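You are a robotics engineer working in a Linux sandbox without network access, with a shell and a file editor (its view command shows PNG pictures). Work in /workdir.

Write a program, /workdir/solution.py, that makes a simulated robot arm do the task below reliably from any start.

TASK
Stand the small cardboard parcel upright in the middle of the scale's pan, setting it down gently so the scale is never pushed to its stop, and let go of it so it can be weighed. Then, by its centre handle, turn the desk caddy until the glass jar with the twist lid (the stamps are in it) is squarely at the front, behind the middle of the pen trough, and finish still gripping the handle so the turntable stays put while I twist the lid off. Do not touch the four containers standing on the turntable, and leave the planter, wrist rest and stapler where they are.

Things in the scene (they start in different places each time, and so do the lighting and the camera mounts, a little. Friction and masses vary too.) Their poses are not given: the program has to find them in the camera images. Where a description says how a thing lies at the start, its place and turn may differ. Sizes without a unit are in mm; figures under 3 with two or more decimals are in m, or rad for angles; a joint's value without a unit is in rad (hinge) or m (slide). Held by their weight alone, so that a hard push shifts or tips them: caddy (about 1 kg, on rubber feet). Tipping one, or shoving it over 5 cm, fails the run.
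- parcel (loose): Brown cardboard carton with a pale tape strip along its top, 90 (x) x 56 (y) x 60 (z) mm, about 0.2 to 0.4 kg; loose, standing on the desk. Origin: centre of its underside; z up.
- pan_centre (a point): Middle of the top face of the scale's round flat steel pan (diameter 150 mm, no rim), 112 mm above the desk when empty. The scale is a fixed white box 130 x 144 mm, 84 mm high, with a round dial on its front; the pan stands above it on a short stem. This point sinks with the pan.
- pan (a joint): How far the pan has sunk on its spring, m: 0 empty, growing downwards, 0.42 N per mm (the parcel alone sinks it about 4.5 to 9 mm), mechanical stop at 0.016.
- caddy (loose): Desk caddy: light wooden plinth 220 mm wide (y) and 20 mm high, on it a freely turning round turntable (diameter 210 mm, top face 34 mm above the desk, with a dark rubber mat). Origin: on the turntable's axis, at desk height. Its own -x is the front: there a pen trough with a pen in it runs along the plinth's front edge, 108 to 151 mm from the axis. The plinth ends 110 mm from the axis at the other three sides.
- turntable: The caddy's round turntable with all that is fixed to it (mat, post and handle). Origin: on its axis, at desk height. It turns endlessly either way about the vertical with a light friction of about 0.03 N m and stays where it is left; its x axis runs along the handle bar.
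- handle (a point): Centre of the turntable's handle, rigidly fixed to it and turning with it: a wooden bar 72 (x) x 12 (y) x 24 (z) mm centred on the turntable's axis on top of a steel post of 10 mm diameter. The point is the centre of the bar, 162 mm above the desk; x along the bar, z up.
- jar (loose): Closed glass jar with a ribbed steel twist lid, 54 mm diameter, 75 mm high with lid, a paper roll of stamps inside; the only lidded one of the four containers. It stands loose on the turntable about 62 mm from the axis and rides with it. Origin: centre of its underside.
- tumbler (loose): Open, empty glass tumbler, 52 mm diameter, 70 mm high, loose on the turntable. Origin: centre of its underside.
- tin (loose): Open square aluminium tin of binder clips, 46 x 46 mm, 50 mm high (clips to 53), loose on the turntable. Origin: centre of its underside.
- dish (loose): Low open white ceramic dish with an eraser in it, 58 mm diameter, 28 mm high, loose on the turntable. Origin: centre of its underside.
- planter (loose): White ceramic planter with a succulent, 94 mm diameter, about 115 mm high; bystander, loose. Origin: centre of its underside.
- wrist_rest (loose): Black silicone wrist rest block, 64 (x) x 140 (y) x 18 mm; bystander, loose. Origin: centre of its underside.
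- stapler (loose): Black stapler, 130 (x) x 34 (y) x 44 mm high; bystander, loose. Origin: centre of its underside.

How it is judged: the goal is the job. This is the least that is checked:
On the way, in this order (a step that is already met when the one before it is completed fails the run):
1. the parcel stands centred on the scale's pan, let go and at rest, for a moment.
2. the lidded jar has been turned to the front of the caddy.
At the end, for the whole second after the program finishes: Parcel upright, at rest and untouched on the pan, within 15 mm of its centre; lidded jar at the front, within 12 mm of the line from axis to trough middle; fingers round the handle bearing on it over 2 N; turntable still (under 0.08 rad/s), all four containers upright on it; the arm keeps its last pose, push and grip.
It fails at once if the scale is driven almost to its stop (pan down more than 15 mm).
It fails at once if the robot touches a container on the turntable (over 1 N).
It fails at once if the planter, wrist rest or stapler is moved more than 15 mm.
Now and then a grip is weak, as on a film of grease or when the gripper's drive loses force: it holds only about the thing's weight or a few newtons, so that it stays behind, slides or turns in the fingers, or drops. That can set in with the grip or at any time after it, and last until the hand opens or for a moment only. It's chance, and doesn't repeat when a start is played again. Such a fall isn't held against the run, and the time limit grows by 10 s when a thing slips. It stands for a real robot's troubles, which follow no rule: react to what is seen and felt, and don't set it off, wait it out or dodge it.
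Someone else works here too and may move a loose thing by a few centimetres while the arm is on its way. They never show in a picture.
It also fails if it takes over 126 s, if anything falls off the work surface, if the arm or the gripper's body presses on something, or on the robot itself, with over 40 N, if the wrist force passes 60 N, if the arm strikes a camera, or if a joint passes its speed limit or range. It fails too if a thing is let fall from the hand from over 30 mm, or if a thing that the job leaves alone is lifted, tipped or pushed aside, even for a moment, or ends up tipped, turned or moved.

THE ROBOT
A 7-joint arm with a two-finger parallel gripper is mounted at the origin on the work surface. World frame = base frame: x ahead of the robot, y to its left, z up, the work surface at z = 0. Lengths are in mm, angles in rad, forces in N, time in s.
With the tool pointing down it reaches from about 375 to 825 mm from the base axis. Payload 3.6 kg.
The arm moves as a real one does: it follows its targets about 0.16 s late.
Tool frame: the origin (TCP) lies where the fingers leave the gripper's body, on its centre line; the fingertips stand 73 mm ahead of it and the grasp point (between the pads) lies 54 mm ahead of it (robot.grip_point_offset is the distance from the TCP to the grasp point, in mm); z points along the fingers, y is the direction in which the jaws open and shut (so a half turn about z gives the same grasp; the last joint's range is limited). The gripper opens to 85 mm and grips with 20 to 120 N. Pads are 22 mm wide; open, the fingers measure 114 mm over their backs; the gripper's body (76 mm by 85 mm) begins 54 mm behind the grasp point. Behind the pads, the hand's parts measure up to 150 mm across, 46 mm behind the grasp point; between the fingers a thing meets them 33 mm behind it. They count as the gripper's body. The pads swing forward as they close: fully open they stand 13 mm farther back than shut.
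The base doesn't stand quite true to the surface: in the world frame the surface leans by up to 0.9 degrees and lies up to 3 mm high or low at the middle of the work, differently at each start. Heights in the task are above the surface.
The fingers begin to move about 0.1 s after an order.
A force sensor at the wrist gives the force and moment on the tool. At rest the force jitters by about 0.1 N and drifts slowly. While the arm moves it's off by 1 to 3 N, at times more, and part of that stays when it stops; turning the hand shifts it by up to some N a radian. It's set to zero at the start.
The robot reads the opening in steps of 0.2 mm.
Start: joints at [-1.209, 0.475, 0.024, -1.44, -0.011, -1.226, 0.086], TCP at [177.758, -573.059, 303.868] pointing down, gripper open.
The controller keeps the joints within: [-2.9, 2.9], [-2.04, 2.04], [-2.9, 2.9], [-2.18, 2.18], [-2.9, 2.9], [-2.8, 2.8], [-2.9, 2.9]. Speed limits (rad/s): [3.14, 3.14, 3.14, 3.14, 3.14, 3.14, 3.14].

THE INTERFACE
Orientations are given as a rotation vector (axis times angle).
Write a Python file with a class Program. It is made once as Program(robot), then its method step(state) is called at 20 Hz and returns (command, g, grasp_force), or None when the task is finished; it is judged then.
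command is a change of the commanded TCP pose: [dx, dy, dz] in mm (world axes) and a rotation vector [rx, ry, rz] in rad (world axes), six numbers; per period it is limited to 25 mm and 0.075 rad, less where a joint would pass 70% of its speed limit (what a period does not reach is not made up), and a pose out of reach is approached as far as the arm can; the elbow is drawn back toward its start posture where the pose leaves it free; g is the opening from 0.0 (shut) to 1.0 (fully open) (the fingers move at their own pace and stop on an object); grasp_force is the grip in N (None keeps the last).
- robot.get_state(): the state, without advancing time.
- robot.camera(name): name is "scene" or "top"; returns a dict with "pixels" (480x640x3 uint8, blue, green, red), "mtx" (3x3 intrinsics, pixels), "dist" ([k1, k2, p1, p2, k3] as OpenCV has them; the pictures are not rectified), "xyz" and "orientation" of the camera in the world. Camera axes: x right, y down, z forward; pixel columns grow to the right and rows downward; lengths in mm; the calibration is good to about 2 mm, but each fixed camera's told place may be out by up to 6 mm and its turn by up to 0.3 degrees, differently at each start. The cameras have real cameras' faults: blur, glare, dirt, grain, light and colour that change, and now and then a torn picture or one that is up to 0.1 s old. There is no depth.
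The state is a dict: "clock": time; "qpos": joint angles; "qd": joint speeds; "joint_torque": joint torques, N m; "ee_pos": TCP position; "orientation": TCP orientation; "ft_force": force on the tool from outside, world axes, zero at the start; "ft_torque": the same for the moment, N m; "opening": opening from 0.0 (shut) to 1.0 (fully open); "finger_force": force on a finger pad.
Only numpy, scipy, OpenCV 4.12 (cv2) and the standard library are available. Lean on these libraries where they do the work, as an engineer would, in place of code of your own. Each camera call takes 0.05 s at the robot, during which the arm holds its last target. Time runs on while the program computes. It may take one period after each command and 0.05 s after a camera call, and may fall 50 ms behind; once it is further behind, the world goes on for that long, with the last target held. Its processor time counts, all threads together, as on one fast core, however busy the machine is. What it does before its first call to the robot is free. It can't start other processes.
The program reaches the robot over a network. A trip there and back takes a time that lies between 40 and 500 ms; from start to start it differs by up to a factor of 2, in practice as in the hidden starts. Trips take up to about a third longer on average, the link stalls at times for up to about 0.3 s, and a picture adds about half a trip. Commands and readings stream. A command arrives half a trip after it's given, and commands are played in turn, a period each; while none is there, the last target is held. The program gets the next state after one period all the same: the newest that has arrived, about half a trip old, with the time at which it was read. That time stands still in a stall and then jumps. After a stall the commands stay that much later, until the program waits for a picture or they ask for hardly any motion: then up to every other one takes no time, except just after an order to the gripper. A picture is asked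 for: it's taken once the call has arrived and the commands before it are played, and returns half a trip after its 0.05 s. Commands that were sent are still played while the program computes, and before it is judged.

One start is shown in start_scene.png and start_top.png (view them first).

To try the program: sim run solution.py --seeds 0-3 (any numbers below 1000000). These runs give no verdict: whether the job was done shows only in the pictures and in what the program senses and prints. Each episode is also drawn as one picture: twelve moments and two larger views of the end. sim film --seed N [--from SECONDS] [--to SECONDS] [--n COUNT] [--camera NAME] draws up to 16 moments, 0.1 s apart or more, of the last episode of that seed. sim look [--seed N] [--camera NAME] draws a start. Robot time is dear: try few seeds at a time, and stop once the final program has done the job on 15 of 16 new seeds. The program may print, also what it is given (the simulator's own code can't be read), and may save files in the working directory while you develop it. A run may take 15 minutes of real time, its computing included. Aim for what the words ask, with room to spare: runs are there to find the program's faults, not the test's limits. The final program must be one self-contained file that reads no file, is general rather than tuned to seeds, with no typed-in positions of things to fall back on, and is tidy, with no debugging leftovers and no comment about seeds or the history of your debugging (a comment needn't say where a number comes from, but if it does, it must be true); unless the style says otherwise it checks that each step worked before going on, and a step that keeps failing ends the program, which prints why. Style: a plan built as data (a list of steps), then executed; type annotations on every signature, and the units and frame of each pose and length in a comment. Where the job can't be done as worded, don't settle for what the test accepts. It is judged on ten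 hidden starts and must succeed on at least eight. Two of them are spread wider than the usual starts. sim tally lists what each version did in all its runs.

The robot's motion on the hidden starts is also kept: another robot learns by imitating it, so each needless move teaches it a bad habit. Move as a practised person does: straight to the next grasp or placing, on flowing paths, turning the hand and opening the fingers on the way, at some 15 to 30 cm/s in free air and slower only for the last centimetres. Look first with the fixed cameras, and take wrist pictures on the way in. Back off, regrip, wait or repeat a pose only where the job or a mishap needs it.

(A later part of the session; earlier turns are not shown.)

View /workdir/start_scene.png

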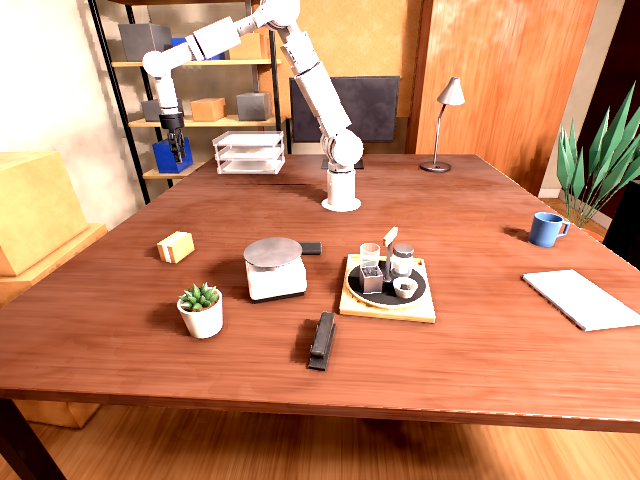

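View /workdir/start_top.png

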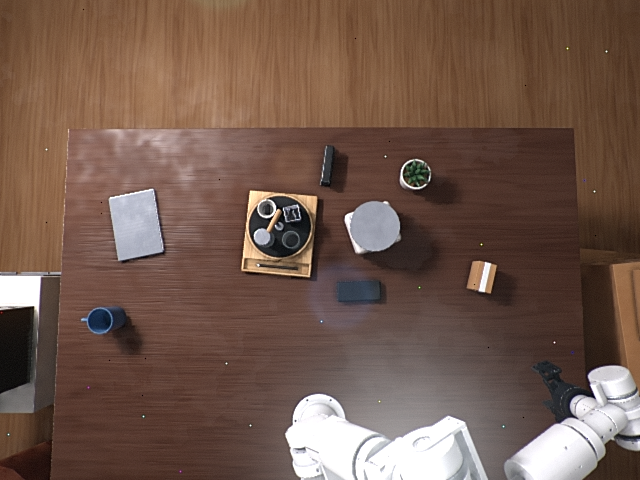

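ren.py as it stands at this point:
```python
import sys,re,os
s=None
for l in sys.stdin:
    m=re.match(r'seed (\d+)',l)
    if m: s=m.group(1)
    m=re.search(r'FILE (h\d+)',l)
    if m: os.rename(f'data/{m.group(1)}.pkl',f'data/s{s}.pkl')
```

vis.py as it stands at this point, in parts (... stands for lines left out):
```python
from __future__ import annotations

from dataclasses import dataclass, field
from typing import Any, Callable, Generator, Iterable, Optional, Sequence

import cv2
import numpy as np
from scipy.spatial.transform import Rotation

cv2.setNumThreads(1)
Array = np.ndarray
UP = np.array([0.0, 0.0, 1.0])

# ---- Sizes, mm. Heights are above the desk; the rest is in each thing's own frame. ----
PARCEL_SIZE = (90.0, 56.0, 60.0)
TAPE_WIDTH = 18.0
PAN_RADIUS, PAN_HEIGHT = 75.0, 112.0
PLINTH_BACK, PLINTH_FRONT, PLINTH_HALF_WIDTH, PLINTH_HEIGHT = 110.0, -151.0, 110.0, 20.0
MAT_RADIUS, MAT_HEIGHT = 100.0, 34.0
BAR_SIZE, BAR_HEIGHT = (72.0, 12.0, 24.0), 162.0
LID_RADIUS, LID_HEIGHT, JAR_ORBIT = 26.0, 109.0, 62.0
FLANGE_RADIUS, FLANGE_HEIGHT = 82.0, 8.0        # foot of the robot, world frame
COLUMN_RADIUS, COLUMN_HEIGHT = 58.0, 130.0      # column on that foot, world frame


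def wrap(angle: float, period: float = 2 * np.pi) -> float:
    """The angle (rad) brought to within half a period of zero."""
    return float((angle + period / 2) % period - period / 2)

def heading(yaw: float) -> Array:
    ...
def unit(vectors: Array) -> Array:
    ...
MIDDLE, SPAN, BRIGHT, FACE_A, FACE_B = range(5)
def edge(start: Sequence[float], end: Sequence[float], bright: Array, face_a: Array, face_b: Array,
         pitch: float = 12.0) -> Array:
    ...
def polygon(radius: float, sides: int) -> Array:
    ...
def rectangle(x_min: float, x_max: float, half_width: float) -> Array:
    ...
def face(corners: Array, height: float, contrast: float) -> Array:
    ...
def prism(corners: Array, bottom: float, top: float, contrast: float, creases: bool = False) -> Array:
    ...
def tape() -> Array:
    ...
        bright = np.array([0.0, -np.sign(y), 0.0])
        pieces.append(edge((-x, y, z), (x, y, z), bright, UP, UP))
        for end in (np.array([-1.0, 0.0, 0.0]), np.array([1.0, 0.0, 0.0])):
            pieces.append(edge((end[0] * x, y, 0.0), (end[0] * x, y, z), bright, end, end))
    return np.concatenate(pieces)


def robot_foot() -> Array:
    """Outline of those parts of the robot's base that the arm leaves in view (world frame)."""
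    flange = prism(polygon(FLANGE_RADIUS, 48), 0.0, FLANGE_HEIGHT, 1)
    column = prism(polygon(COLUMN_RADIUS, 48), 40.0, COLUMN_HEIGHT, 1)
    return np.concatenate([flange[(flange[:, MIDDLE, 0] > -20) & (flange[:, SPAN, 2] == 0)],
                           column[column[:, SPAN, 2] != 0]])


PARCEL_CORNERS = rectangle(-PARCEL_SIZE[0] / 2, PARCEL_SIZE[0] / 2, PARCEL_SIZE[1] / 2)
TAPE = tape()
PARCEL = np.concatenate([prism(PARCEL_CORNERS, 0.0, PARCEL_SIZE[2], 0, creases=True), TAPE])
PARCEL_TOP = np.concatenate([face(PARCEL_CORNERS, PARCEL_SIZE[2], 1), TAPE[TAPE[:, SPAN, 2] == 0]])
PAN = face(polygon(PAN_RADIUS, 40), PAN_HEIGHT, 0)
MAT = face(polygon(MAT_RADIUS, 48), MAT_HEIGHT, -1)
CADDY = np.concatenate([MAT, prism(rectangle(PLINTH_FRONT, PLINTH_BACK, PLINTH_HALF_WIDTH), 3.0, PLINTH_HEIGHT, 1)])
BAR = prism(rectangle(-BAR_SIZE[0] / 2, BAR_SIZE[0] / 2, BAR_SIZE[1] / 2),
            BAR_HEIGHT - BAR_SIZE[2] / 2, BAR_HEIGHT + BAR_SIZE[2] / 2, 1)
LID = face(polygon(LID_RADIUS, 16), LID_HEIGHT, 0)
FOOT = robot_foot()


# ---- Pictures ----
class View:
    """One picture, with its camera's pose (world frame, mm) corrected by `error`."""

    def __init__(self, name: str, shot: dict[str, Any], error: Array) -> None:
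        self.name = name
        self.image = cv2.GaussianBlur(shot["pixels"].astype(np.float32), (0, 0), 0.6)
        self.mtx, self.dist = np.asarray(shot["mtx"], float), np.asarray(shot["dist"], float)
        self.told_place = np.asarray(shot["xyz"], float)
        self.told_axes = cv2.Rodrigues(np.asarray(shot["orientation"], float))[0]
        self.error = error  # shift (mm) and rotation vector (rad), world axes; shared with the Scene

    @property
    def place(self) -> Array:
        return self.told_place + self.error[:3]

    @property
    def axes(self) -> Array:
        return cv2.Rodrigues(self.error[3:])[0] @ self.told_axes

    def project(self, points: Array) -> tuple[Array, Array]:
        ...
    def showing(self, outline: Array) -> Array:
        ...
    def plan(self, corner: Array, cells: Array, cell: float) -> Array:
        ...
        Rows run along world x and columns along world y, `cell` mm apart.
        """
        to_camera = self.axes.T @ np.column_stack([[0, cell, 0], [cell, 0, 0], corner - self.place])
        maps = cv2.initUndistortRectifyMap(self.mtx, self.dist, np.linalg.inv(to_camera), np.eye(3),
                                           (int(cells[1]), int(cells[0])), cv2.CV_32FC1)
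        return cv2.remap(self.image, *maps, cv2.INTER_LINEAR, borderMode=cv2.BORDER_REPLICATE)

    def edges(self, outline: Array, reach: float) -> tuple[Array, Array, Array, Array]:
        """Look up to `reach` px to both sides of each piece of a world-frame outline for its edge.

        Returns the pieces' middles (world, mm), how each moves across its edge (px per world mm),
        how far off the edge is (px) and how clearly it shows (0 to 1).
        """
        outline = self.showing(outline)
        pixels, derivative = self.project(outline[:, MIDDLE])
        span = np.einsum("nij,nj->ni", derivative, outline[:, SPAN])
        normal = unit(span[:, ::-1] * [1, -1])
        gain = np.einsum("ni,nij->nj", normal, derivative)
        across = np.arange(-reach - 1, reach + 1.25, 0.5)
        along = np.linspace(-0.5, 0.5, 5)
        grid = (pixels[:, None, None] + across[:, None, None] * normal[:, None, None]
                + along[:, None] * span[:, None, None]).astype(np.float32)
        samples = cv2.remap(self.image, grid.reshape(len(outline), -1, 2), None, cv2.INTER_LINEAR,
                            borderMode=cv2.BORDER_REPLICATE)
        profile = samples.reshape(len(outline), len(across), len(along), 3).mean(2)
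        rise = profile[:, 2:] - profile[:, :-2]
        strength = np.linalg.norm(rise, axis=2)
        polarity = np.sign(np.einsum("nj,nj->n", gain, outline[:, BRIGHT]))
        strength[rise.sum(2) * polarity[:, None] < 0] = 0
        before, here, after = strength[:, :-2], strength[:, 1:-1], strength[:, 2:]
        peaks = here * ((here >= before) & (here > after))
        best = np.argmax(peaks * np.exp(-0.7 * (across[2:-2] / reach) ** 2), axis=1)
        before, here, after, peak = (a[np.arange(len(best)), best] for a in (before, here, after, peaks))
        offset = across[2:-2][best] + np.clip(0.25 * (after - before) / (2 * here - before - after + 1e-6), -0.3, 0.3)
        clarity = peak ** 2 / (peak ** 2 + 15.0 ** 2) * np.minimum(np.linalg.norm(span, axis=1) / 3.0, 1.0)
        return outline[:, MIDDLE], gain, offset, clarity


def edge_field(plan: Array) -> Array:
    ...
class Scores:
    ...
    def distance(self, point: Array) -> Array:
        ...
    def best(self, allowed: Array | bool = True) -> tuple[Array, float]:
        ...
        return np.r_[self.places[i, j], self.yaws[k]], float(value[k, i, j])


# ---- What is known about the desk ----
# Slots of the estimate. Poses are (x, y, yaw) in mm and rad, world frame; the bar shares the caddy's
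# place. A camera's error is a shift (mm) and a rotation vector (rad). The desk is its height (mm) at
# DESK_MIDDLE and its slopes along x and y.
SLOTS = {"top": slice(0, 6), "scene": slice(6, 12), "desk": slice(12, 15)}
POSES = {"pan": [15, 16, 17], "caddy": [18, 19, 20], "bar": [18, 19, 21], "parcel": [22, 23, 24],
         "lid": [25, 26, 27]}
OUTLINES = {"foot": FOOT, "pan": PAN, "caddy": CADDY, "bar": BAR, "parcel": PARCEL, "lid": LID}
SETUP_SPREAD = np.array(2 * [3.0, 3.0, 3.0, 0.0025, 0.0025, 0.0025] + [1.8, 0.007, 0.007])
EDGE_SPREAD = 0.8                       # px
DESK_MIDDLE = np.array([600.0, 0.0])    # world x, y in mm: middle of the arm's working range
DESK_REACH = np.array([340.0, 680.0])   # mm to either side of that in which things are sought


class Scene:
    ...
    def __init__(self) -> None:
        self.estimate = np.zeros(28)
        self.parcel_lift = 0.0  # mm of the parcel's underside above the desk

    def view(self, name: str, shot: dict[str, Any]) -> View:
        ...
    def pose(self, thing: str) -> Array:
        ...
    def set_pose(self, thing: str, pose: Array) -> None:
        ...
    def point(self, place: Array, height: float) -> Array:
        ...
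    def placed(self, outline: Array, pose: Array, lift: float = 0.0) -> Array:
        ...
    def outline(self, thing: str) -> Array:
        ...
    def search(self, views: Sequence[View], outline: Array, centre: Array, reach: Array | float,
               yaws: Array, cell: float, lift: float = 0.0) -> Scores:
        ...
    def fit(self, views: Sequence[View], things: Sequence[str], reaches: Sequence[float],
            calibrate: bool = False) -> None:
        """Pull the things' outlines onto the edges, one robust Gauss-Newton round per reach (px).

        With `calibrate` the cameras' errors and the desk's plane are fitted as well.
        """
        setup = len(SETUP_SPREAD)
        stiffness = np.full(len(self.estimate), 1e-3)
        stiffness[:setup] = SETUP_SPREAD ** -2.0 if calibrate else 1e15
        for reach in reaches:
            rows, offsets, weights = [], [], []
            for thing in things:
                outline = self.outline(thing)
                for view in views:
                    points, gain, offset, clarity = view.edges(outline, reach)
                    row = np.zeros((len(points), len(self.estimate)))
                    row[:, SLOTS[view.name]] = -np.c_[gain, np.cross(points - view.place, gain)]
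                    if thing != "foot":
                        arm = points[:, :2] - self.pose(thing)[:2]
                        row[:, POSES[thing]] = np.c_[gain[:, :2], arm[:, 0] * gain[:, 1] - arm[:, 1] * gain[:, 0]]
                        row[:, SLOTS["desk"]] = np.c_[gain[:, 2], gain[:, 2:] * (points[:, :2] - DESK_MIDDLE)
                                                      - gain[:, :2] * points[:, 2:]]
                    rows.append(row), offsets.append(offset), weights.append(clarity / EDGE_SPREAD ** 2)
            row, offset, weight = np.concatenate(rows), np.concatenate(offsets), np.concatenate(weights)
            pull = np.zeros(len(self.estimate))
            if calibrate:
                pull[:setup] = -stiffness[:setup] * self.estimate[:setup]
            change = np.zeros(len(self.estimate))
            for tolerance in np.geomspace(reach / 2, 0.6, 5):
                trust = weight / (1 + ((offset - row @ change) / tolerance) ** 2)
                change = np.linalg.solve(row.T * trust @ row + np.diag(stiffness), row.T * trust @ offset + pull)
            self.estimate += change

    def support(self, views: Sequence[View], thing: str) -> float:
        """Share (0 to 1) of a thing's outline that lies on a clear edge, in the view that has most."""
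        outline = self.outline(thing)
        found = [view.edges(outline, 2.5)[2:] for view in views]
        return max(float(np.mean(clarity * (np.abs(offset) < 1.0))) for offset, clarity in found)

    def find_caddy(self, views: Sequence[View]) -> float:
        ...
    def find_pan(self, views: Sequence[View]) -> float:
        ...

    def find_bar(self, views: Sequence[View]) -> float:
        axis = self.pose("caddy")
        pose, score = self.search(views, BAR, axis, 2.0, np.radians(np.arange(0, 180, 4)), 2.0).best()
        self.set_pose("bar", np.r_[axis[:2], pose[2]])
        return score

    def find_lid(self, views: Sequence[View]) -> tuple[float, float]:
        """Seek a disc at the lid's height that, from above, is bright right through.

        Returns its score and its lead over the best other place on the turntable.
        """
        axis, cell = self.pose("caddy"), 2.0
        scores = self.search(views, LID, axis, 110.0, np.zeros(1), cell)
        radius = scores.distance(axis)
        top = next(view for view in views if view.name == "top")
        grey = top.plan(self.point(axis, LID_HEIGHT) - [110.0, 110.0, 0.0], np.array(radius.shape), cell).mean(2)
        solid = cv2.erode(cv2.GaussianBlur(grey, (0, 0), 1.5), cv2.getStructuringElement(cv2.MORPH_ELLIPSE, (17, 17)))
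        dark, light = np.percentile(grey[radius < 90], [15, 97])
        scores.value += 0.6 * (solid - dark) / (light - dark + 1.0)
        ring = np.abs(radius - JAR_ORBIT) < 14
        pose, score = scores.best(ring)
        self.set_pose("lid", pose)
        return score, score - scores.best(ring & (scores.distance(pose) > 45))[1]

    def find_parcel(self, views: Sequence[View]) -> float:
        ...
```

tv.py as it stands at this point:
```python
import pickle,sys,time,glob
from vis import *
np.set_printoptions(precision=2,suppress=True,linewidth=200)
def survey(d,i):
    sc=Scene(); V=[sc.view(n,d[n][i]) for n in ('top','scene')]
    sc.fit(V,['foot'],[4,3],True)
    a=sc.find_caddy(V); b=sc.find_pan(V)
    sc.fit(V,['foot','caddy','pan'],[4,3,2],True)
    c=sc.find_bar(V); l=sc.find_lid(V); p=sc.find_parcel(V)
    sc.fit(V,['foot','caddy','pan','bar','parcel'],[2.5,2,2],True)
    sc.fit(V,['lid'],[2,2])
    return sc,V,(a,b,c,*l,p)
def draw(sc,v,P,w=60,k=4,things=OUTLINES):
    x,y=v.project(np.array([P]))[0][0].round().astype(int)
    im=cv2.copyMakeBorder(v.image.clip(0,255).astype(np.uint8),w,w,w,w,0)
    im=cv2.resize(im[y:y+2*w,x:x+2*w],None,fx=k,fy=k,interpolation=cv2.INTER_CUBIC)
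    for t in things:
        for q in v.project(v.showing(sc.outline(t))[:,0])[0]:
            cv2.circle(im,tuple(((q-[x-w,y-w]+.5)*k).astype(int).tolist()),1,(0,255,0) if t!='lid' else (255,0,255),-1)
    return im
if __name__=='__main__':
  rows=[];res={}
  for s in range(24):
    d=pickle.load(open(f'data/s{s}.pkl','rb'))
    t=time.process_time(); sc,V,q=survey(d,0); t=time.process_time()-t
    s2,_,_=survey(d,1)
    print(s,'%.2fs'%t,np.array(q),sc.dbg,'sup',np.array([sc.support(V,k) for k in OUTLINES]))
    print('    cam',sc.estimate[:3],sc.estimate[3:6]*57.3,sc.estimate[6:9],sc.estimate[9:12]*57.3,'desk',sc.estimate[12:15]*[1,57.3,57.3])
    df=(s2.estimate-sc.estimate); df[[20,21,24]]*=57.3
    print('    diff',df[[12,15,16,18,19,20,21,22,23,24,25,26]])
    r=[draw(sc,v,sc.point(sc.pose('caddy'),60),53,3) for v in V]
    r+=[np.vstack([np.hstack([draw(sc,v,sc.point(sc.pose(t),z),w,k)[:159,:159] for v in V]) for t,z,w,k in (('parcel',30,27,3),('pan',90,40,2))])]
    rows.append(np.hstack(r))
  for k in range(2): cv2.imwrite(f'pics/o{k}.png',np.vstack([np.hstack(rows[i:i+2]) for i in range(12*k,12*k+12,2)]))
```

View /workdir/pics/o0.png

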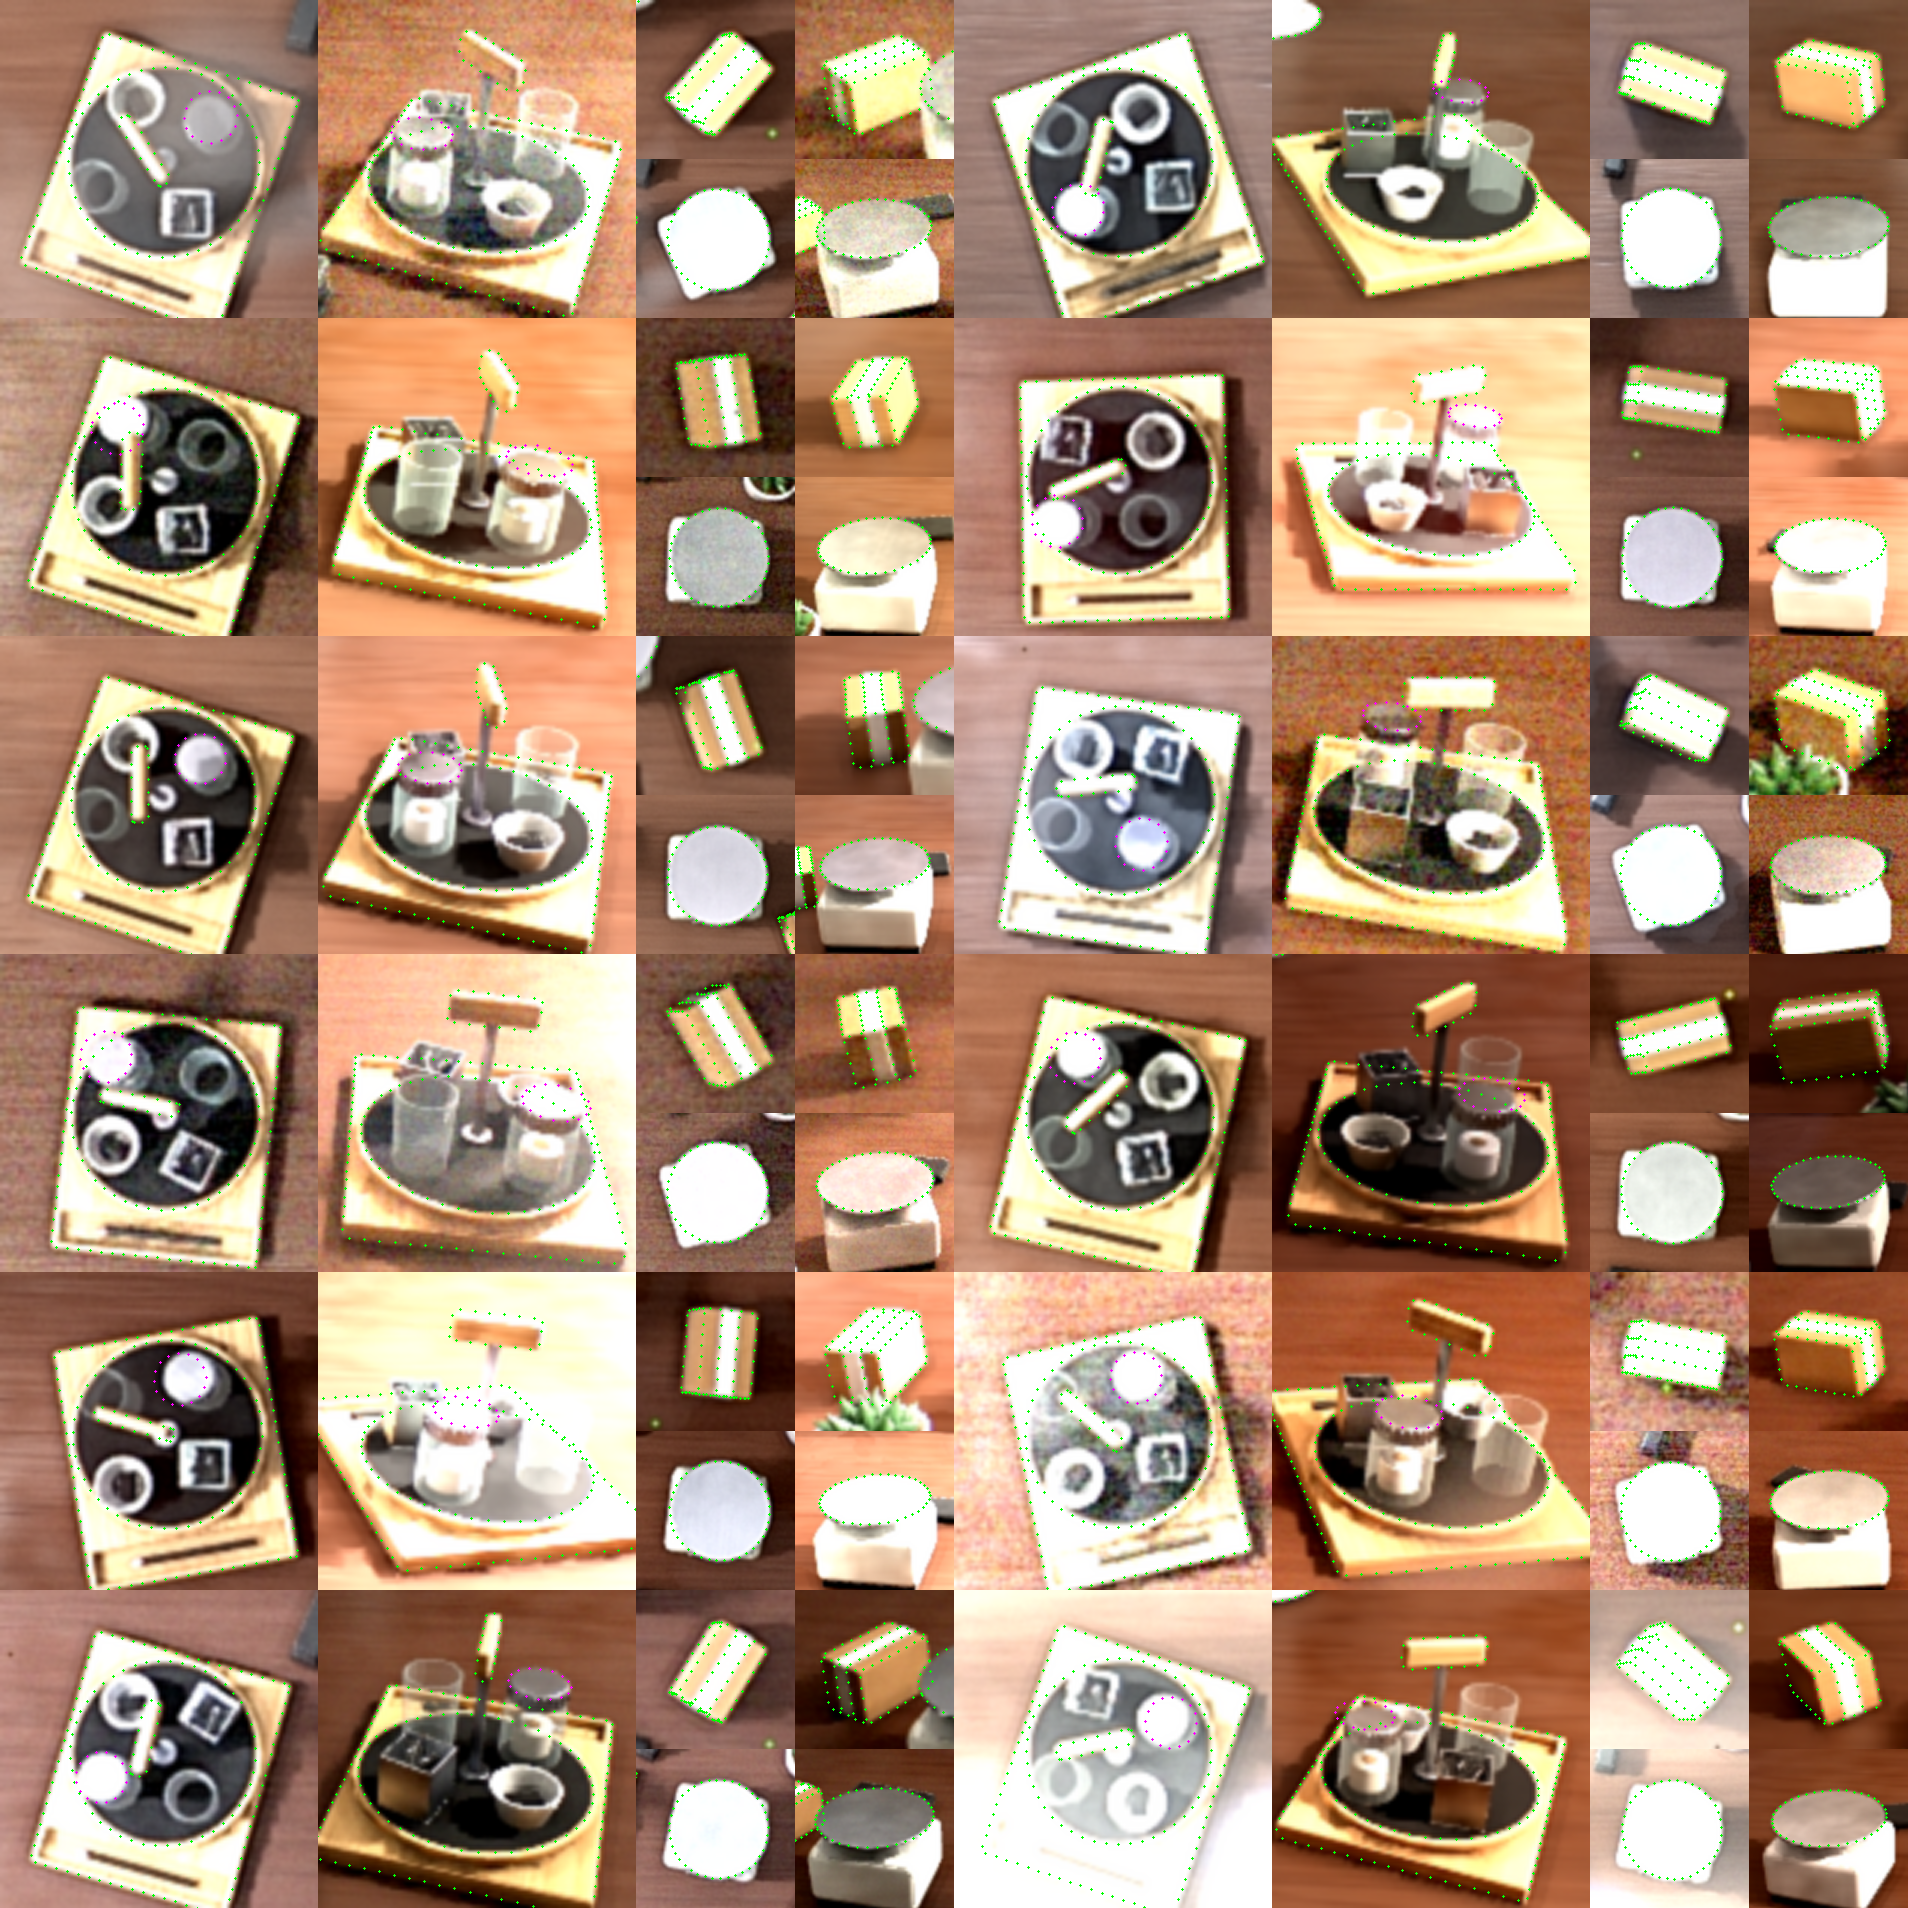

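```bash
cd /workdir; cat > dims.py <<'E'
from tv import *
import vis
D=[pickle.load(open(f'data/s{s}.pkl','rb')) for s in range(24)]
S=[survey(d,1) for d in D]
# residuals in px by group, + = outward from the centre
def grp(name,get,cal=True):
    for vi,n in enumerate(('top','scene')):
        acc={}
        for sc,V,_ in S:
            v=V[vi]
            if not cal: v=View(n,{'pixels':v.image,'mtx':v.mtx,'dist':v.dist,'xyz':v.told_place,'orientation':cv2.Rodrigues(v.told_axes)[0]},np.zeros(6))
            for key,o,c in get(sc):
                if len(v.showing(o))==0: continue
                p,g,off,cl=v.edges(o,3 if cal else 4)
                sg=np.sign(np.einsum('nj,nj->n',g,p-c))
                m=cl>0.4
                if m.sum(): acc.setdefault(key,[]).append(np.median((off*sg)[m]))
        for k,a in acc.items(): print(name,n,k,'%.2f +- %.2f (n=%d)'%(np.mean(a),np.std(a),len(a)))
def parts(o,t,sel,h):
    def get(sc):
        out=[]
        for k,f in sel.items():
            m=f(o[:,0],o[:,1])
            out.append((k,(o if t=='foot' else sc.placed(o,sc.pose(t)))[m],np.array([0,0,h]) if t=='foot' else sc.point(sc.pose(t),h)))
        return out
    return get
fs={'fl+x':lambda p,s:(s[:,2]==0)&(p[:,0]>60),'fl+y':lambda p,s:(s[:,2]==0)&(p[:,1]>70),'fl-y':lambda p,s:(s[:,2]==0)&(p[:,1]<-70),'col+y':lambda p,s:(s[:,2]!=0)&(p[:,1]>0),'col-y':lambda p,s:(s[:,2]!=0)&(p[:,1]<0)}
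grp('footraw',parts(FOOT,'foot',fs,4),False)
grp('foot',parts(FOOT,'foot',fs,4))
q=lambda z:{'+x':lambda p,s:(p[:,0]>abs(p[:,1])),'-x':lambda p,s:(-p[:,0]>abs(p[:,1])),'+y':lambda p,s:(p[:,1]>abs(p[:,0])),'-y':lambda p,s:(-p[:,1]>abs(p[:,0]))}
grp('mat',parts(MAT,'caddy',q(0),34))
grp('pan',parts(PAN,'pan',q(0),112))
PL=CADDY[len(MAT):]
grp('plinth',parts(PL,'caddy',{'back':lambda p,s:p[:,0]>109,'front':lambda p,s:p[:,0]<-150,'+y':lambda p,s:p[:,1]>109,'-y':lambda p,s:p[:,1]<-109},10))
grp('bar',parts(BAR,'bar',{'top':lambda p,s:p[:,2]>173,'bot':lambda p,s:p[:,2]<151,'ends':lambda p,s:abs(p[:,0])>35.9},162))
grp('tape',parts(TAPE,'parcel',{'all':lambda p,s:p[:,2]>59},60))
grp('lid',parts(LID,'lid',q(0),109))
for sc,V,_ in S:
    c=sc.pose('caddy');l=sc.pose('lid')-c;p=sc.pose('parcel');n=sc.pose('pan');d=n[:2]-p[:2]
    print(c*[1,1,57.3],n[:2],p*[1,1,57.3],'jar r %.1f a %.0f'%(np.hypot(*l[:2]),57.3*wrap(np.arctan2(l[1],l[0])-c[2]-np.pi)),'pan in parcel',np.array([d@heading(p[2]),d@heading(p[2]+np.pi/2)]))
E
OMP_NUM_THREADS=1 python3 dims.py
```

```text
footraw top fl+x 0.30 +- 1.21 (n=23)
footraw top fl+y 1.38 +- 1.20 (n=23)
footraw top fl-y -0.11 +- 1.07 (n=23)
footraw top col-y -0.43 +- 1.40 (n=3)
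footraw scene fl+x -0.69 +- 1.27 (n=24)
footraw scene fl+y 0.08 +- 1.15 (n=23)
footraw scene fl-y -1.09 +- 0.89 (n=24)
footraw scene col+y 0.23 +- 0.67 (n=24)
footraw scene col-y -0.81 +- 0.77 (n=23)
foot top fl+x -0.07 +- 0.06 (n=23)
foot top fl+y 0.46 +- 0.20 (n=23)
foot top fl-y 0.53 +- 0.18 (n=23)
foot top col-y -0.66 +- 0.53 (n=2)
foot scene fl+x -0.27 +- 0.27 (n=24)
foot scene fl+y 0.14 +- 0.25 (n=24)
foot scene fl-y -0.52 +- 0.30 (n=23)
foot scene col+y -0.13 +- 0.09 (n=24)
foot scene col-y -0.25 +- 0.31 (n=24)
mat top +x -0.66 +- 0.35 (n=24)
mat top -x -0.91 +- 0.24 (n=24)
mat top +y -0.94 +- 0.34 (n=24)
mat top -y -0.48 +- 0.10 (n=24)
mat scene +x -0.35 +- 0.16 (n=24)
mat scene -x -0.05 +- 0.73 (n=24)
mat scene +y -0.62 +- 0.20 (n=24)
mat scene -y -0.33 +- 0.15 (n=24)
pan top +x 0.26 +- 0.48 (n=24)
pan top -x 0.19 +- 0.34 (n=24)
pan top +y 0.26 +- 0.29 (n=24)
pan top -y 0.18 +- 0.37 (n=24)
pan scene +x 0.02 +- 0.37 (n=24)
pan scene -x 0.10 +- 0.24 (n=24)
pan scene +y 0.07 +- 0.31 (n=24)
pan scene -y 0.02 +- 0.28 (n=24)
plinth top back 0.21 +- 0.09 (n=24)
plinth top front 0.23 +- 0.13 (n=24)
plinth top +y 0.03 +- 0.08 (n=24)
plinth top -y 0.07 +- 0.16 (n=24)
plinth scene back -0.18 +- 0.59 (n=24)
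plinth scene front -0.24 +- 0.37 (n=24)
plinth scene +y 0.12 +- 0.13 (n=23)
plinth scene -y -0.33 +- 0.80 (n=24)
bar top top 0.03 +- 0.28 (n=24)
bar top bot -0.93 +- 0.88 (n=24)
bar top ends -0.19 +- 0.53 (n=24)
bar scene top -0.21 +- 0.18 (n=24)
bar scene bot -1.23 +- 0.77 (n=21)
bar scene ends -0.46 +- 0.36 (n=23)
tape top all 0.49 +- 0.27 (n=23)
tape scene all 0.45 +- 0.31 (n=24)
lid top +x -0.34 +- 0.86 (n=24)
lid top -x -0.04 +- 0.86 (n=24)
lid top +y -0.00 +- 0.88 (n=24)
lid top -y -0.45 +- 1.07 (n=24)
lid scene +x -0.11 +- 0.65 (n=24)
lid scene -x 0.16 +- 0.86 (n=24)
lid scene +y 0.09 +- 0.88 (n=23)
lid scene -y -0.14 +- 0.73 (n=24)
[573.74 130.86 -19.51] [ 594.76 -133.19] [ 476.95 -292.11  137.24] jar r 67.2 a 142 pan in parcel [  21.43 -196.66]
[510.67 166.34  17.99] [ 619.27 -103.12] [ 422.47 -324.55   69.5 ] jar r 58.6 a -48 pan in parcel [ 276.34 -106.77]
[552.2  303.92 -16.42] [ 604.63 -155.33] [ 453.85 -516.45    9.31] jar r 66.9 a -142 pan in parcel [207.22 331.97]
[470.26 261.13   3.25] [ 571.15 -108.88] [ 472.14 -363.18   82.18] jar r 60.6 a -47 pan in parcel [265.42 -63.46]
[599.43 180.12 -16.85] [ 558.53 -141.66] [ 465.02 -291.85   19.16] jar r 60.4 a 140 pan in parcel [137.62 111.2 ]
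[601.84 185.47  -8.65] [ 594.8  -111.42] [ 532.54 -302.94   64.09] jar r 63.0 a 41 pan in parcel [199.47  27.69]
[618.58 187.46  -4.92] [ 603.67 -137.68] [ 480.35 -504.6    29.91] jar r 67.5 a -134 pan in parcel [289.88 256.55]
[570.6  164.93 -11.  ] [ 551.34 -177.48] [ 528.82 -457.57  105.67] jar r 60.0 a -132 pan in parcel [263.61 -97.29]
[573.01 283.41  11.46] [ 570.5  -180.66] [ 507.2  -430.26   -4.55] jar r 60.8 a 132 pan in parcel [ 43.33 253.82]
[600.77 215.6   10.95] [ 618.3  -109.59] [ 453.07 -351.53   77.84] jar r 60.0 a 134 pan in parcel [ 271.33 -110.52]
[636.9  125.13 -14.09] [ 618.18 -140.22] [ 484.14 -304.23  149.29] jar r 61.7 a -43 pan in parcel [ -31.45 -209.47]
[533.57 181.28 -18.79] [ 583.22 -150.94] [ 515.53 -456.96   47.52] jar r 70.2 a 131 pan in parcel [271.4  156.77]
[508.51 198.18 -12.96] [ 608.57 -176.8 ] [ 572.97 -373.33   17.87] jar r 49.1 a 49 pan in parcel [ 94.18 176.13]
[604.07 137.83  -9.55] [ 589.35 -121.19] [ 510.01 -409.55  137.52] jar r 69.2 a -141 pan in parcel [ 136.29 -266.21]
[628.85 204.07  14.62] [ 579.69 -125.84] [ 459.8  -466.64   90.42] jar r 58.3 a 43 pan in parcel [ 339.92 -122.35]
[591.61 202.04 -18.34] [ 618.22 -119.09] [ 520.39 -281.9    65.09] jar r 62.7 a 45 pan in parcel [188.87 -20.15]
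[580.75 247.44  -6.15] [ 577.21 -170.21] [ 483.98 -415.59  163.28] jar r 64.6 a -52 pan in parcel [ -18.63 -261.83]
[626.15 196.79  -5.3 ] [ 580.92 -106.54] [ 528.65 -377.35   54.16] jar r 63.0 a -139 pan in parcel [250.14 116.19]
[535.28 182.78 -16.78] [ 547.56 -107.49] [ 425.65 -488.87   15.48] jar r 60.4 a 48 pan in parcel [219.3 335. ]
[562.98 219.71 -17.5 ] [ 583.04 -116.36] [ 562.63 -386.43   10.36] jar r 69.6 a 142 pan in parcel [ 68.66 261.99]
[522.04 239.44   0.76] [ 559.02 -126.08] [ 462.19 -468.6    16.72] jar r 70.8 a 43 pan in parcel [191.27 300.18]
[580.66 300.75 -16.64] [ 551.02 -159.85] [ 438.87 -364.7   159.  ] jar r 66.8 a -47 pan in parcel [ -31.24 -231.44]
[569.95 282.87   5.87] [ 578.48 -114.22] [ 584.26 -267.42  100.22] jar r 65.6 a -24 pan in parcel [151.79 -21.48]
[598.85 252.07 -15.71] [ 608.98 -107.8 ] [ 410.16 -386.93   -7.63] jar r 60.6 a 46 pan in parcel [159.98 303.07]
```

```bash
cd /workdir; python3 - <<'E'
s=open('vis.py').read()
s=s.replace("TAPE_WIDTH = 18.0","TAPE_WIDTH = 20.0").replace("MAT_RADIUS, MAT_HEIGHT = 100.0","MAT_RADIUS, MAT_HEIGHT = 99.0").replace("= 26.0, 109.0","= 25.0, 109.0").replace("= 82.0, 8.0 ","= 80.5, 8.0 ").replace("= 58.0, 130.0","= 57.0, 130.0")
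s=s.replace("""BAR = prism(rectangle(-BAR_SIZE[0] / 2, BAR_SIZE[0] / 2, BAR_SIZE[1] / 2),
            BAR_HEIGHT - BAR_SIZE[2] / 2, BAR_HEIGHT + BAR_SIZE[2] / 2, 1)
LID = face(polygon(LID_RADIUS, 16), LID_HEIGHT, 0)""","""BAR = bar()
LID = face(polygon(LID_RADIUS, 16), LID_HEIGHT, 1)""")
s=s.replace('''def robot_foot()''','''def bar() -> Array:
    """Outline of the handle's bar: its top is lit, its sides may be brighter or darker than the desk."""
    corners = rectangle(-BAR_SIZE[0] / 2, BAR_SIZE[0] / 2, BAR_SIZE[1] / 2)
    top = BAR_HEIGHT + BAR_SIZE[2] / 2
    sides = prism(corners, top - BAR_SIZE[2], top, 0)
    return np.concatenate([face(corners, top, 1), sides[sides[:, MIDDLE, 2] < top - 1]])


def robot_foot()''')
s=s.replace('''        Returns the pieces' middles (world, mm), how each moves across its edge (px per world mm),
        how far off the edge is (px) and how clearly it shows (0 to 1).
''','')
s=s.replace('''for its edge.

        """''','''for its edge."""''')
s=s.replace("-> tuple[Array, Array, Array, Array]:","-> Edges:")
s=s.replace("return outline[:, MIDDLE], gain, offset, clarity","return Edges(outline[:, MIDDLE], gain, offset, clarity, np.sign(rise.sum(2)[np.arange(len(best)), best + 1]))")
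s=s.replace('''# ---- Pictures ----
''','''# ---- Pictures ----
class Edges(NamedTuple):
    """What a picture shows at each piece of an outline."""
    points: Array    # the piece's middle, world frame, mm
    gain: Array      # px that it moves across its edge per mm along each world axis
    offset: Array    # px from it to the edge found
    clarity: Array   # 0 (no edge) to 1
    rising: Array    # +1 if the picture gets brighter towards positive offsets, else -1


''').replace("Iterable, Optional","NamedTuple, Optional")
s=s.replace("points, gain, offset, clarity = view.edges","points, gain, offset, clarity, rising = view.edges")
s=s.replace("""-np.c_[gain, np.cross(points - view.place, gain)]""","""-np.c_[gain, np.cross(points - view.place, gain), rising]""")
s=s.replace("self.error[3:])","self.error[3:6])")
s=s.replace('''{"top": slice(0, 6), "scene": slice(6, 12), "desk": slice(12, 15)}''','''{"top": slice(0, 7), "scene": slice(7, 14), "desk": slice(14, 17)}''')
s=s.replace('''[15, 16, 17], "caddy": [18, 19, 20], "bar": [18, 19, 21], "parcel": [22, 23, 24],
         "lid": [25, 26, 27]}''','''[17, 18, 19], "caddy": [20, 21, 22], "bar": [20, 21, 23], "parcel": [24, 25, 26],
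         "lid": [27, 28, 29]}''').replace("np.zeros(28)","np.zeros(30)").replace("0.0025, 0.0025, 0.0025]","0.0025, 0.0025, 0.0025, 0.4]")
s=s.replace("rows.append(row), offsets.append(offset), weights.append(clarity / EDGE_SPREAD ** 2)","""rows.append(row)
                    offsets.append(offset + rising * view.error[6])
                    weights.append(clarity / EDGE_SPREAD ** 2)""")
s=s.replace("""view.edges(outline, 2.5)[2:] for view in views]
        return max(float(np.mean(clarity * (np.abs(offset) < 1.0))) for offset, clarity in found)""","""view.edges(outline, 2.5) for view in views]
        return max(float(np.mean(edges.clarity * (np.abs(edges.offset) < 1.0))) for edges in found)""")
s=s.replace("""        scores = self.search(views, LID, axis, 110.0, np.zeros(1), cell)
        radius = scores.distance(axis)
        top = next(view for view in views if view.name == "top")
""","""        scores = self.search([top], LID, axis, 110.0, np.zeros(1), cell)
        radius = scores.distance(axis)
""").replace("def find_lid(self, views: Sequence[View])","def find_lid(self, top: View)")
open('vis.py','w').write(s)
s=open('tv.py').read()
s=s.replace("find_lid(V)","find_lid(V[0])").replace("sc.fit(V,['lid']","sc.fit(V[:1],['lid']")
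a=s.index("    print('    cam'");b=s.index("    r=[draw")
s=s[:a]+"""    df=(s2.estimate-sc.estimate); df[[22,23,26]]*=57.3; res[s]=(sc.estimate*([1,1,1,57.3,57.3,57.3,1]*2+[1,57.3,57.3]+[1]*13),df)
"""+s[b:]+"""
  E=np.array([r[0] for r in res.values()])[:,:17];F=np.array([r[1] for r in res.values()])[:,14:]
  print(E.mean(0));print(E.std(0));print(F.std(0));print(abs(F).max(0))
"""
open('tv.py','w').write(s)
s=open('dims.py').read().replace("p,g,off,cl=","p,g,off,cl,ri=").replace("m=cl>0.4","m=cl>0.4; off=off+ri*v.error[6]").replace("np.zeros(6)","np.zeros(7)")
open('dims.py','w').write(s)
E
export OMP_NUM_THREADS=1; python3 tv.py; python3 dims.py | grep -v '^lid\|^pan'| cut -c1-100
```

```text
0 1.00s [0.63 0.58 0.53 1.01 0.57 0.46] [0.46, 0.19, 0.17] sup [0.63 0.85 0.92 0.75 0.62 0.77]
1 0.85s [0.62 0.52 0.58 1.33 0.84 0.53] [0.53, 0.17, 0.15] sup [0.66 0.78 0.98 0.63 0.81 0.55]
2 0.84s [0.59 0.61 0.48 1.04 0.59 0.49] [0.49, 0.17, 0.18] sup [0.64 0.87 0.95 0.76 0.71 0.76]
3 0.92s [0.58 0.63 0.46 1.09 0.7  0.5 ] [0.5, 0.22, 0.16] sup [0.61 0.88 0.94 0.84 0.73 0.71]
4 1.02s [0.57 0.65 0.52 1.14 0.7  0.59] [0.59, 0.23, 0.18] sup [0.57 0.86 0.95 0.62 0.69 0.85]
5 0.84s [0.72 0.52 0.43 1.24 0.79 0.47] [0.47, 0.2, 0.19] sup [0.61 0.84 0.96 0.82 0.82 0.31]
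6 0.96s [0.62 0.67 0.54 1.01 0.52 0.58] [0.58, 0.17, 0.16] sup [0.52 0.85 0.95 0.9  0.67 0.71]
7 0.90s [0.65 0.57 0.57 1.2  0.8  0.59] [0.59, 0.2, 0.2] sup [0.58 0.78 0.96 0.68 0.74 0.81]
8 0.87s [0.57 0.64 0.53 1.37 0.91 0.49] [0.49, 0.18, 0.16] sup [0.55 0.82 0.96 0.67 0.7  0.99]
9 1.15s [0.63 0.6  0.49 1.28 0.75 0.49] [0.49, 0.16, 0.17] sup [0.62 0.86 0.89 0.72 0.8  0.95]
10 0.89s [0.67 0.55 0.57 1.26 0.71 0.56] [0.56, 0.17, 0.18] sup [0.61 0.84 0.96 0.73 0.78 0.43]
11 0.83s [0.49 0.5  0.43 1.37 0.72 0.45] [0.45, 0.24, 0.18] sup [0.56 0.91 0.79 0.53 0.7  0.58]
12 0.82s [0.66 0.58 0.49 1.24 0.77 0.46] [0.46, 0.22, 0.17] sup [0.63 0.67 0.96 0.65 0.83 0.8 ]
13 0.84s [0.68 0.7  0.5  1.26 0.8  0.54] [0.54, 0.19, 0.18] sup [0.63 0.87 0.93 0.63 0.78 0.92]
14 0.82s [0.69 0.65 0.47 1.42 0.98 0.59] [0.59, 0.16, 0.14] sup [0.62 0.84 0.94 0.74 0.74 0.32]
15 0.83s [0.71 0.56 0.5  1.39 0.89 0.56] [0.56, 0.19, 0.17] sup [0.63 0.87 0.98 0.58 0.81 0.99]
16 0.83s [0.67 0.58 0.57 1.14 0.75 0.56] [0.56, 0.19, 0.15] sup [0.54 0.71 0.95 0.73 0.88 0.69]
17 0.81s [0.65 0.55 0.49 0.9  0.43 0.52] [0.52, 0.21, 0.21] sup [0.58 0.8  0.94 0.69 0.78 0.61]
18 0.81s [0.64 0.64 0.51 1.31 0.77 0.48] [0.48, 0.18, 0.19] sup [0.64 0.84 0.88 0.74 0.68 0.74]
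19 0.83s [0.58 0.66 0.48 1.39 1.01 0.5 ] [0.5, 0.2, 0.18] sup [0.62 0.89 0.95 0.69 0.8  0.29]
20 0.83s [0.59 0.67 0.53 1.3  0.89 0.57] [0.57, 0.17, 0.17] sup [0.64 0.81 0.96 0.69 0.74 0.99]
21 0.81s [0.62 0.65 0.53 1.07 0.64 0.56] [0.56, 0.19, 0.15] sup [0.53 0.76 0.92 0.73 0.77 0.71]
22 0.81s [0.56 0.6  0.55 1.14 0.68 0.54] [0.54, 0.19, 0.15] sup [0.51 0.88 0.95 0.73 0.73 0.58]
23 0.92s [0.64 0.68 0.51 1.43 1.05 0.56] [0.56, 0.2, 0.14] sup [0.62 0.91 0.94 0.67 0.78 0.45]
[-1.2  -1.47  1.95 -0.03  0.02  0.05  0.22  2.39 -0.9   0.9  -0.06 -0.05  0.02  0.08 -2.43  0.23  0.03]
[1.72 1.63 1.69 0.08 0.08 0.06 0.12 1.79 1.46 2.16 0.05 0.12 0.06 0.07 0.94 0.32 0.38]
[0.16 0.   0.   0.29 0.21 2.46 0.19 0.13 0.03 0.32 0.18 0.16 0.07 1.94 2.43 5.24]
[ 0.39  0.    0.    1.04  0.57  7.19  0.82  0.38  0.07  1.11  0.57  0.36  0.17  6.54  9.91 14.78]
footraw top fl+x 0.77 +- 1.21 (n=23)
footraw top fl+y 1.84 +- 1.20 (n=23)
footraw top fl-y 0.36 +- 1.06 (n=23)
footraw top col-y -0.12 +- 1.38 (n=3)
footraw scene fl+x -0.52 +- 1.28 (n=24)
footraw scene fl+y 0.32 +- 1.16 (n=23)
footraw scene fl-y -0.86 +- 0.89 (n=24)
footraw scene col+y 0.47 +- 0.69 (n=24)
footraw scene col-y -0.60 +- 0.90 (n=23)
foot top fl+x -0.12 +- 0.04 (n=23)
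foot top fl+y 0.68 +- 0.18 (n=23)
foot top fl-y 0.76 +- 0.19 (n=23)
foot top col-y -1.40 +- 1.36 (n=2)
foot scene fl+x -0.23 +- 0.25 (n=24)
foot scene fl+y 0.26 +- 0.23 (n=23)
foot scene fl-y -0.34 +- 0.27 (n=23)
foot scene col+y -0.03 +- 0.10 (n=24)
foot scene col-y -0.01 +- 0.27 (n=24)
mat top +x -0.11 +- 0.18 (n=24)
mat top -x -0.29 +- 0.16 (n=24)
mat top +y -0.28 +- 0.16 (n=24)
mat top -y 0.02 +- 0.09 (n=24)
mat scene +x -0.13 +- 0.09 (n=24)
mat scene -x 0.16 +- 0.63 (n=24)
mat scene +y -0.21 +- 0.13 (n=24)
mat scene -y 0.03 +- 0.10 (n=24)
plinth top back 0.02 +- 0.09 (n=24)
plinth top front 0.11 +- 0.09 (n=24)
plinth top +y -0.06 +- 0.06 (n=24)
plinth top -y -0.18 +- 0.10 (n=24)
plinth scene back -0.34 +- 0.64 (n=24)
plinth scene front -0.23 +- 0.20 (n=24)
plinth scene +y 0.09 +- 0.12 (n=23)
plinth scene -y -0.38 +- 0.79 (n=24)
bar top top -0.09 +- 0.23 (n=24)
bar top bot -1.10 +- 0.84 (n=24)
bar top ends -0.30 +- 0.38 (n=24)
bar scene top -0.18 +- 0.17 (n=24)
bar scene bot -0.86 +- 0.62 (n=24)
bar scene ends -0.50 +- 0.29 (n=24)
tape top all -0.01 +- 0.34 (n=23)
tape scene all 0.30 +- 0.61 (n=24)
[573.98 130.63 -19.53] [ 595.04 -133.61] [ 476.83 -292.4   137.27] jar r 64.9 a 141 pan in parcel [ 
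[510.41 166.31  17.98] [ 619.15 -103.35] [ 422.38 -324.94   69.72] jar r 53.6 a -34 pan in parcel [ 
[551.21 303.77 -16.42] [ 603.65 -155.47] [ 452.58 -516.44    9.24] jar r 62.5 a -140 pan in parcel [
[469.49 261.13   3.25] [ 570.69 -109.31] [ 471.49 -363.64   82.51] jar r 58.9 a -44 pan in parcel [2
[598.6  180.03 -16.87] [ 557.52 -141.27] [ 463.7  -291.75   19.12] jar r 57.7 a 138 pan in parcel [1
[602.32 185.62  -8.69] [ 595.6  -111.51] [ 532.72 -303.45   64.27] jar r 65.4 a 41 pan in parcel [20
[618.7  187.36  -4.93] [ 603.32 -137.38] [ 479.65 -505.25   29.88] jar r 64.3 a -135 pan in parcel [
[570.24 164.47 -11.01] [ 550.67 -177.43] [ 527.95 -458.18  105.64] jar r 62.4 a -142 pan in parcel [
[572.67 283.79  11.42] [ 571.08 -180.82] [ 506.89 -431.09   -4.14] jar r 60.5 a 131 pan in parcel [ 
[602.22 215.78  10.94] [ 618.99 -109.89] [ 454.45 -352.13   78.34] jar r 61.8 a 136 pan in parcel [ 
[637.64 125.14 -14.11] [ 619.06 -139.74] [ 484.53 -304.37  149.26] jar r 62.4 a -38 pan in parcel [ 
[531.8  181.46 -18.88] [ 580.74 -151.59] [ 513.19 -458.58   47.87] jar r 64.0 a 137 pan in parcel [2
[508.08 198.05 -12.97] [ 608.49 -176.77] [ 572.49 -374.15   17.99] jar r 58.4 a 51 pan in parcel [ 9
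[602.82 137.51  -9.56] [ 587.05 -121.79] [ 508.62 -409.84  137.48] jar r 68.0 a -137 pan in parcel [
[628.21 203.93  14.61] [ 578.82 -125.68] [ 458.58 -467.21   90.51] jar r 66.5 a 44 pan in parcel [ 3
[590.68 201.65 -18.35] [ 616.8  -119.22] [ 519.04 -282.2    65.31] jar r 61.8 a 46 pan in parcel [18
[580.15 246.96  -6.17] [ 576.15 -169.99] [ 483.28 -415.67  163.18] jar r 63.7 a -52 pan in parcel [ 
[626.2  196.67  -5.31] [ 581.07 -107.13] [ 527.81 -378.05   54.47] jar r 63.6 a -137 pan in parcel [
[535.9  182.66 -16.83] [ 547.48 -107.87] [ 424.96 -490.47   15.39] jar r 60.6 a 48 pan in parcel [21
[562.13 219.5  -17.48] [ 581.69 -116.68] [ 561.61 -386.83   10.42] jar r 74.2 a 141 pan in parcel [ 
[521.97 239.08   0.76] [ 558.53 -125.89] [ 461.19 -468.86   16.61] jar r 65.0 a 43 pan in parcel [19
[580.54 300.13 -16.6 ] [ 550.58 -160.09] [ 438.61 -364.97  158.96] jar r 69.8 a -46 pan in parcel [ 
[569.95 282.42   5.85] [ 577.61 -114.4 ] [ 583.34 -268.02  100.11] jar r 63.0 a -36 pan in parcel [1
[597.96 251.95 -15.71] [ 607.84 -107.51] [ 408.96 -386.76   -7.58] jar r 63.3 a 47 pan in parcel [16
```

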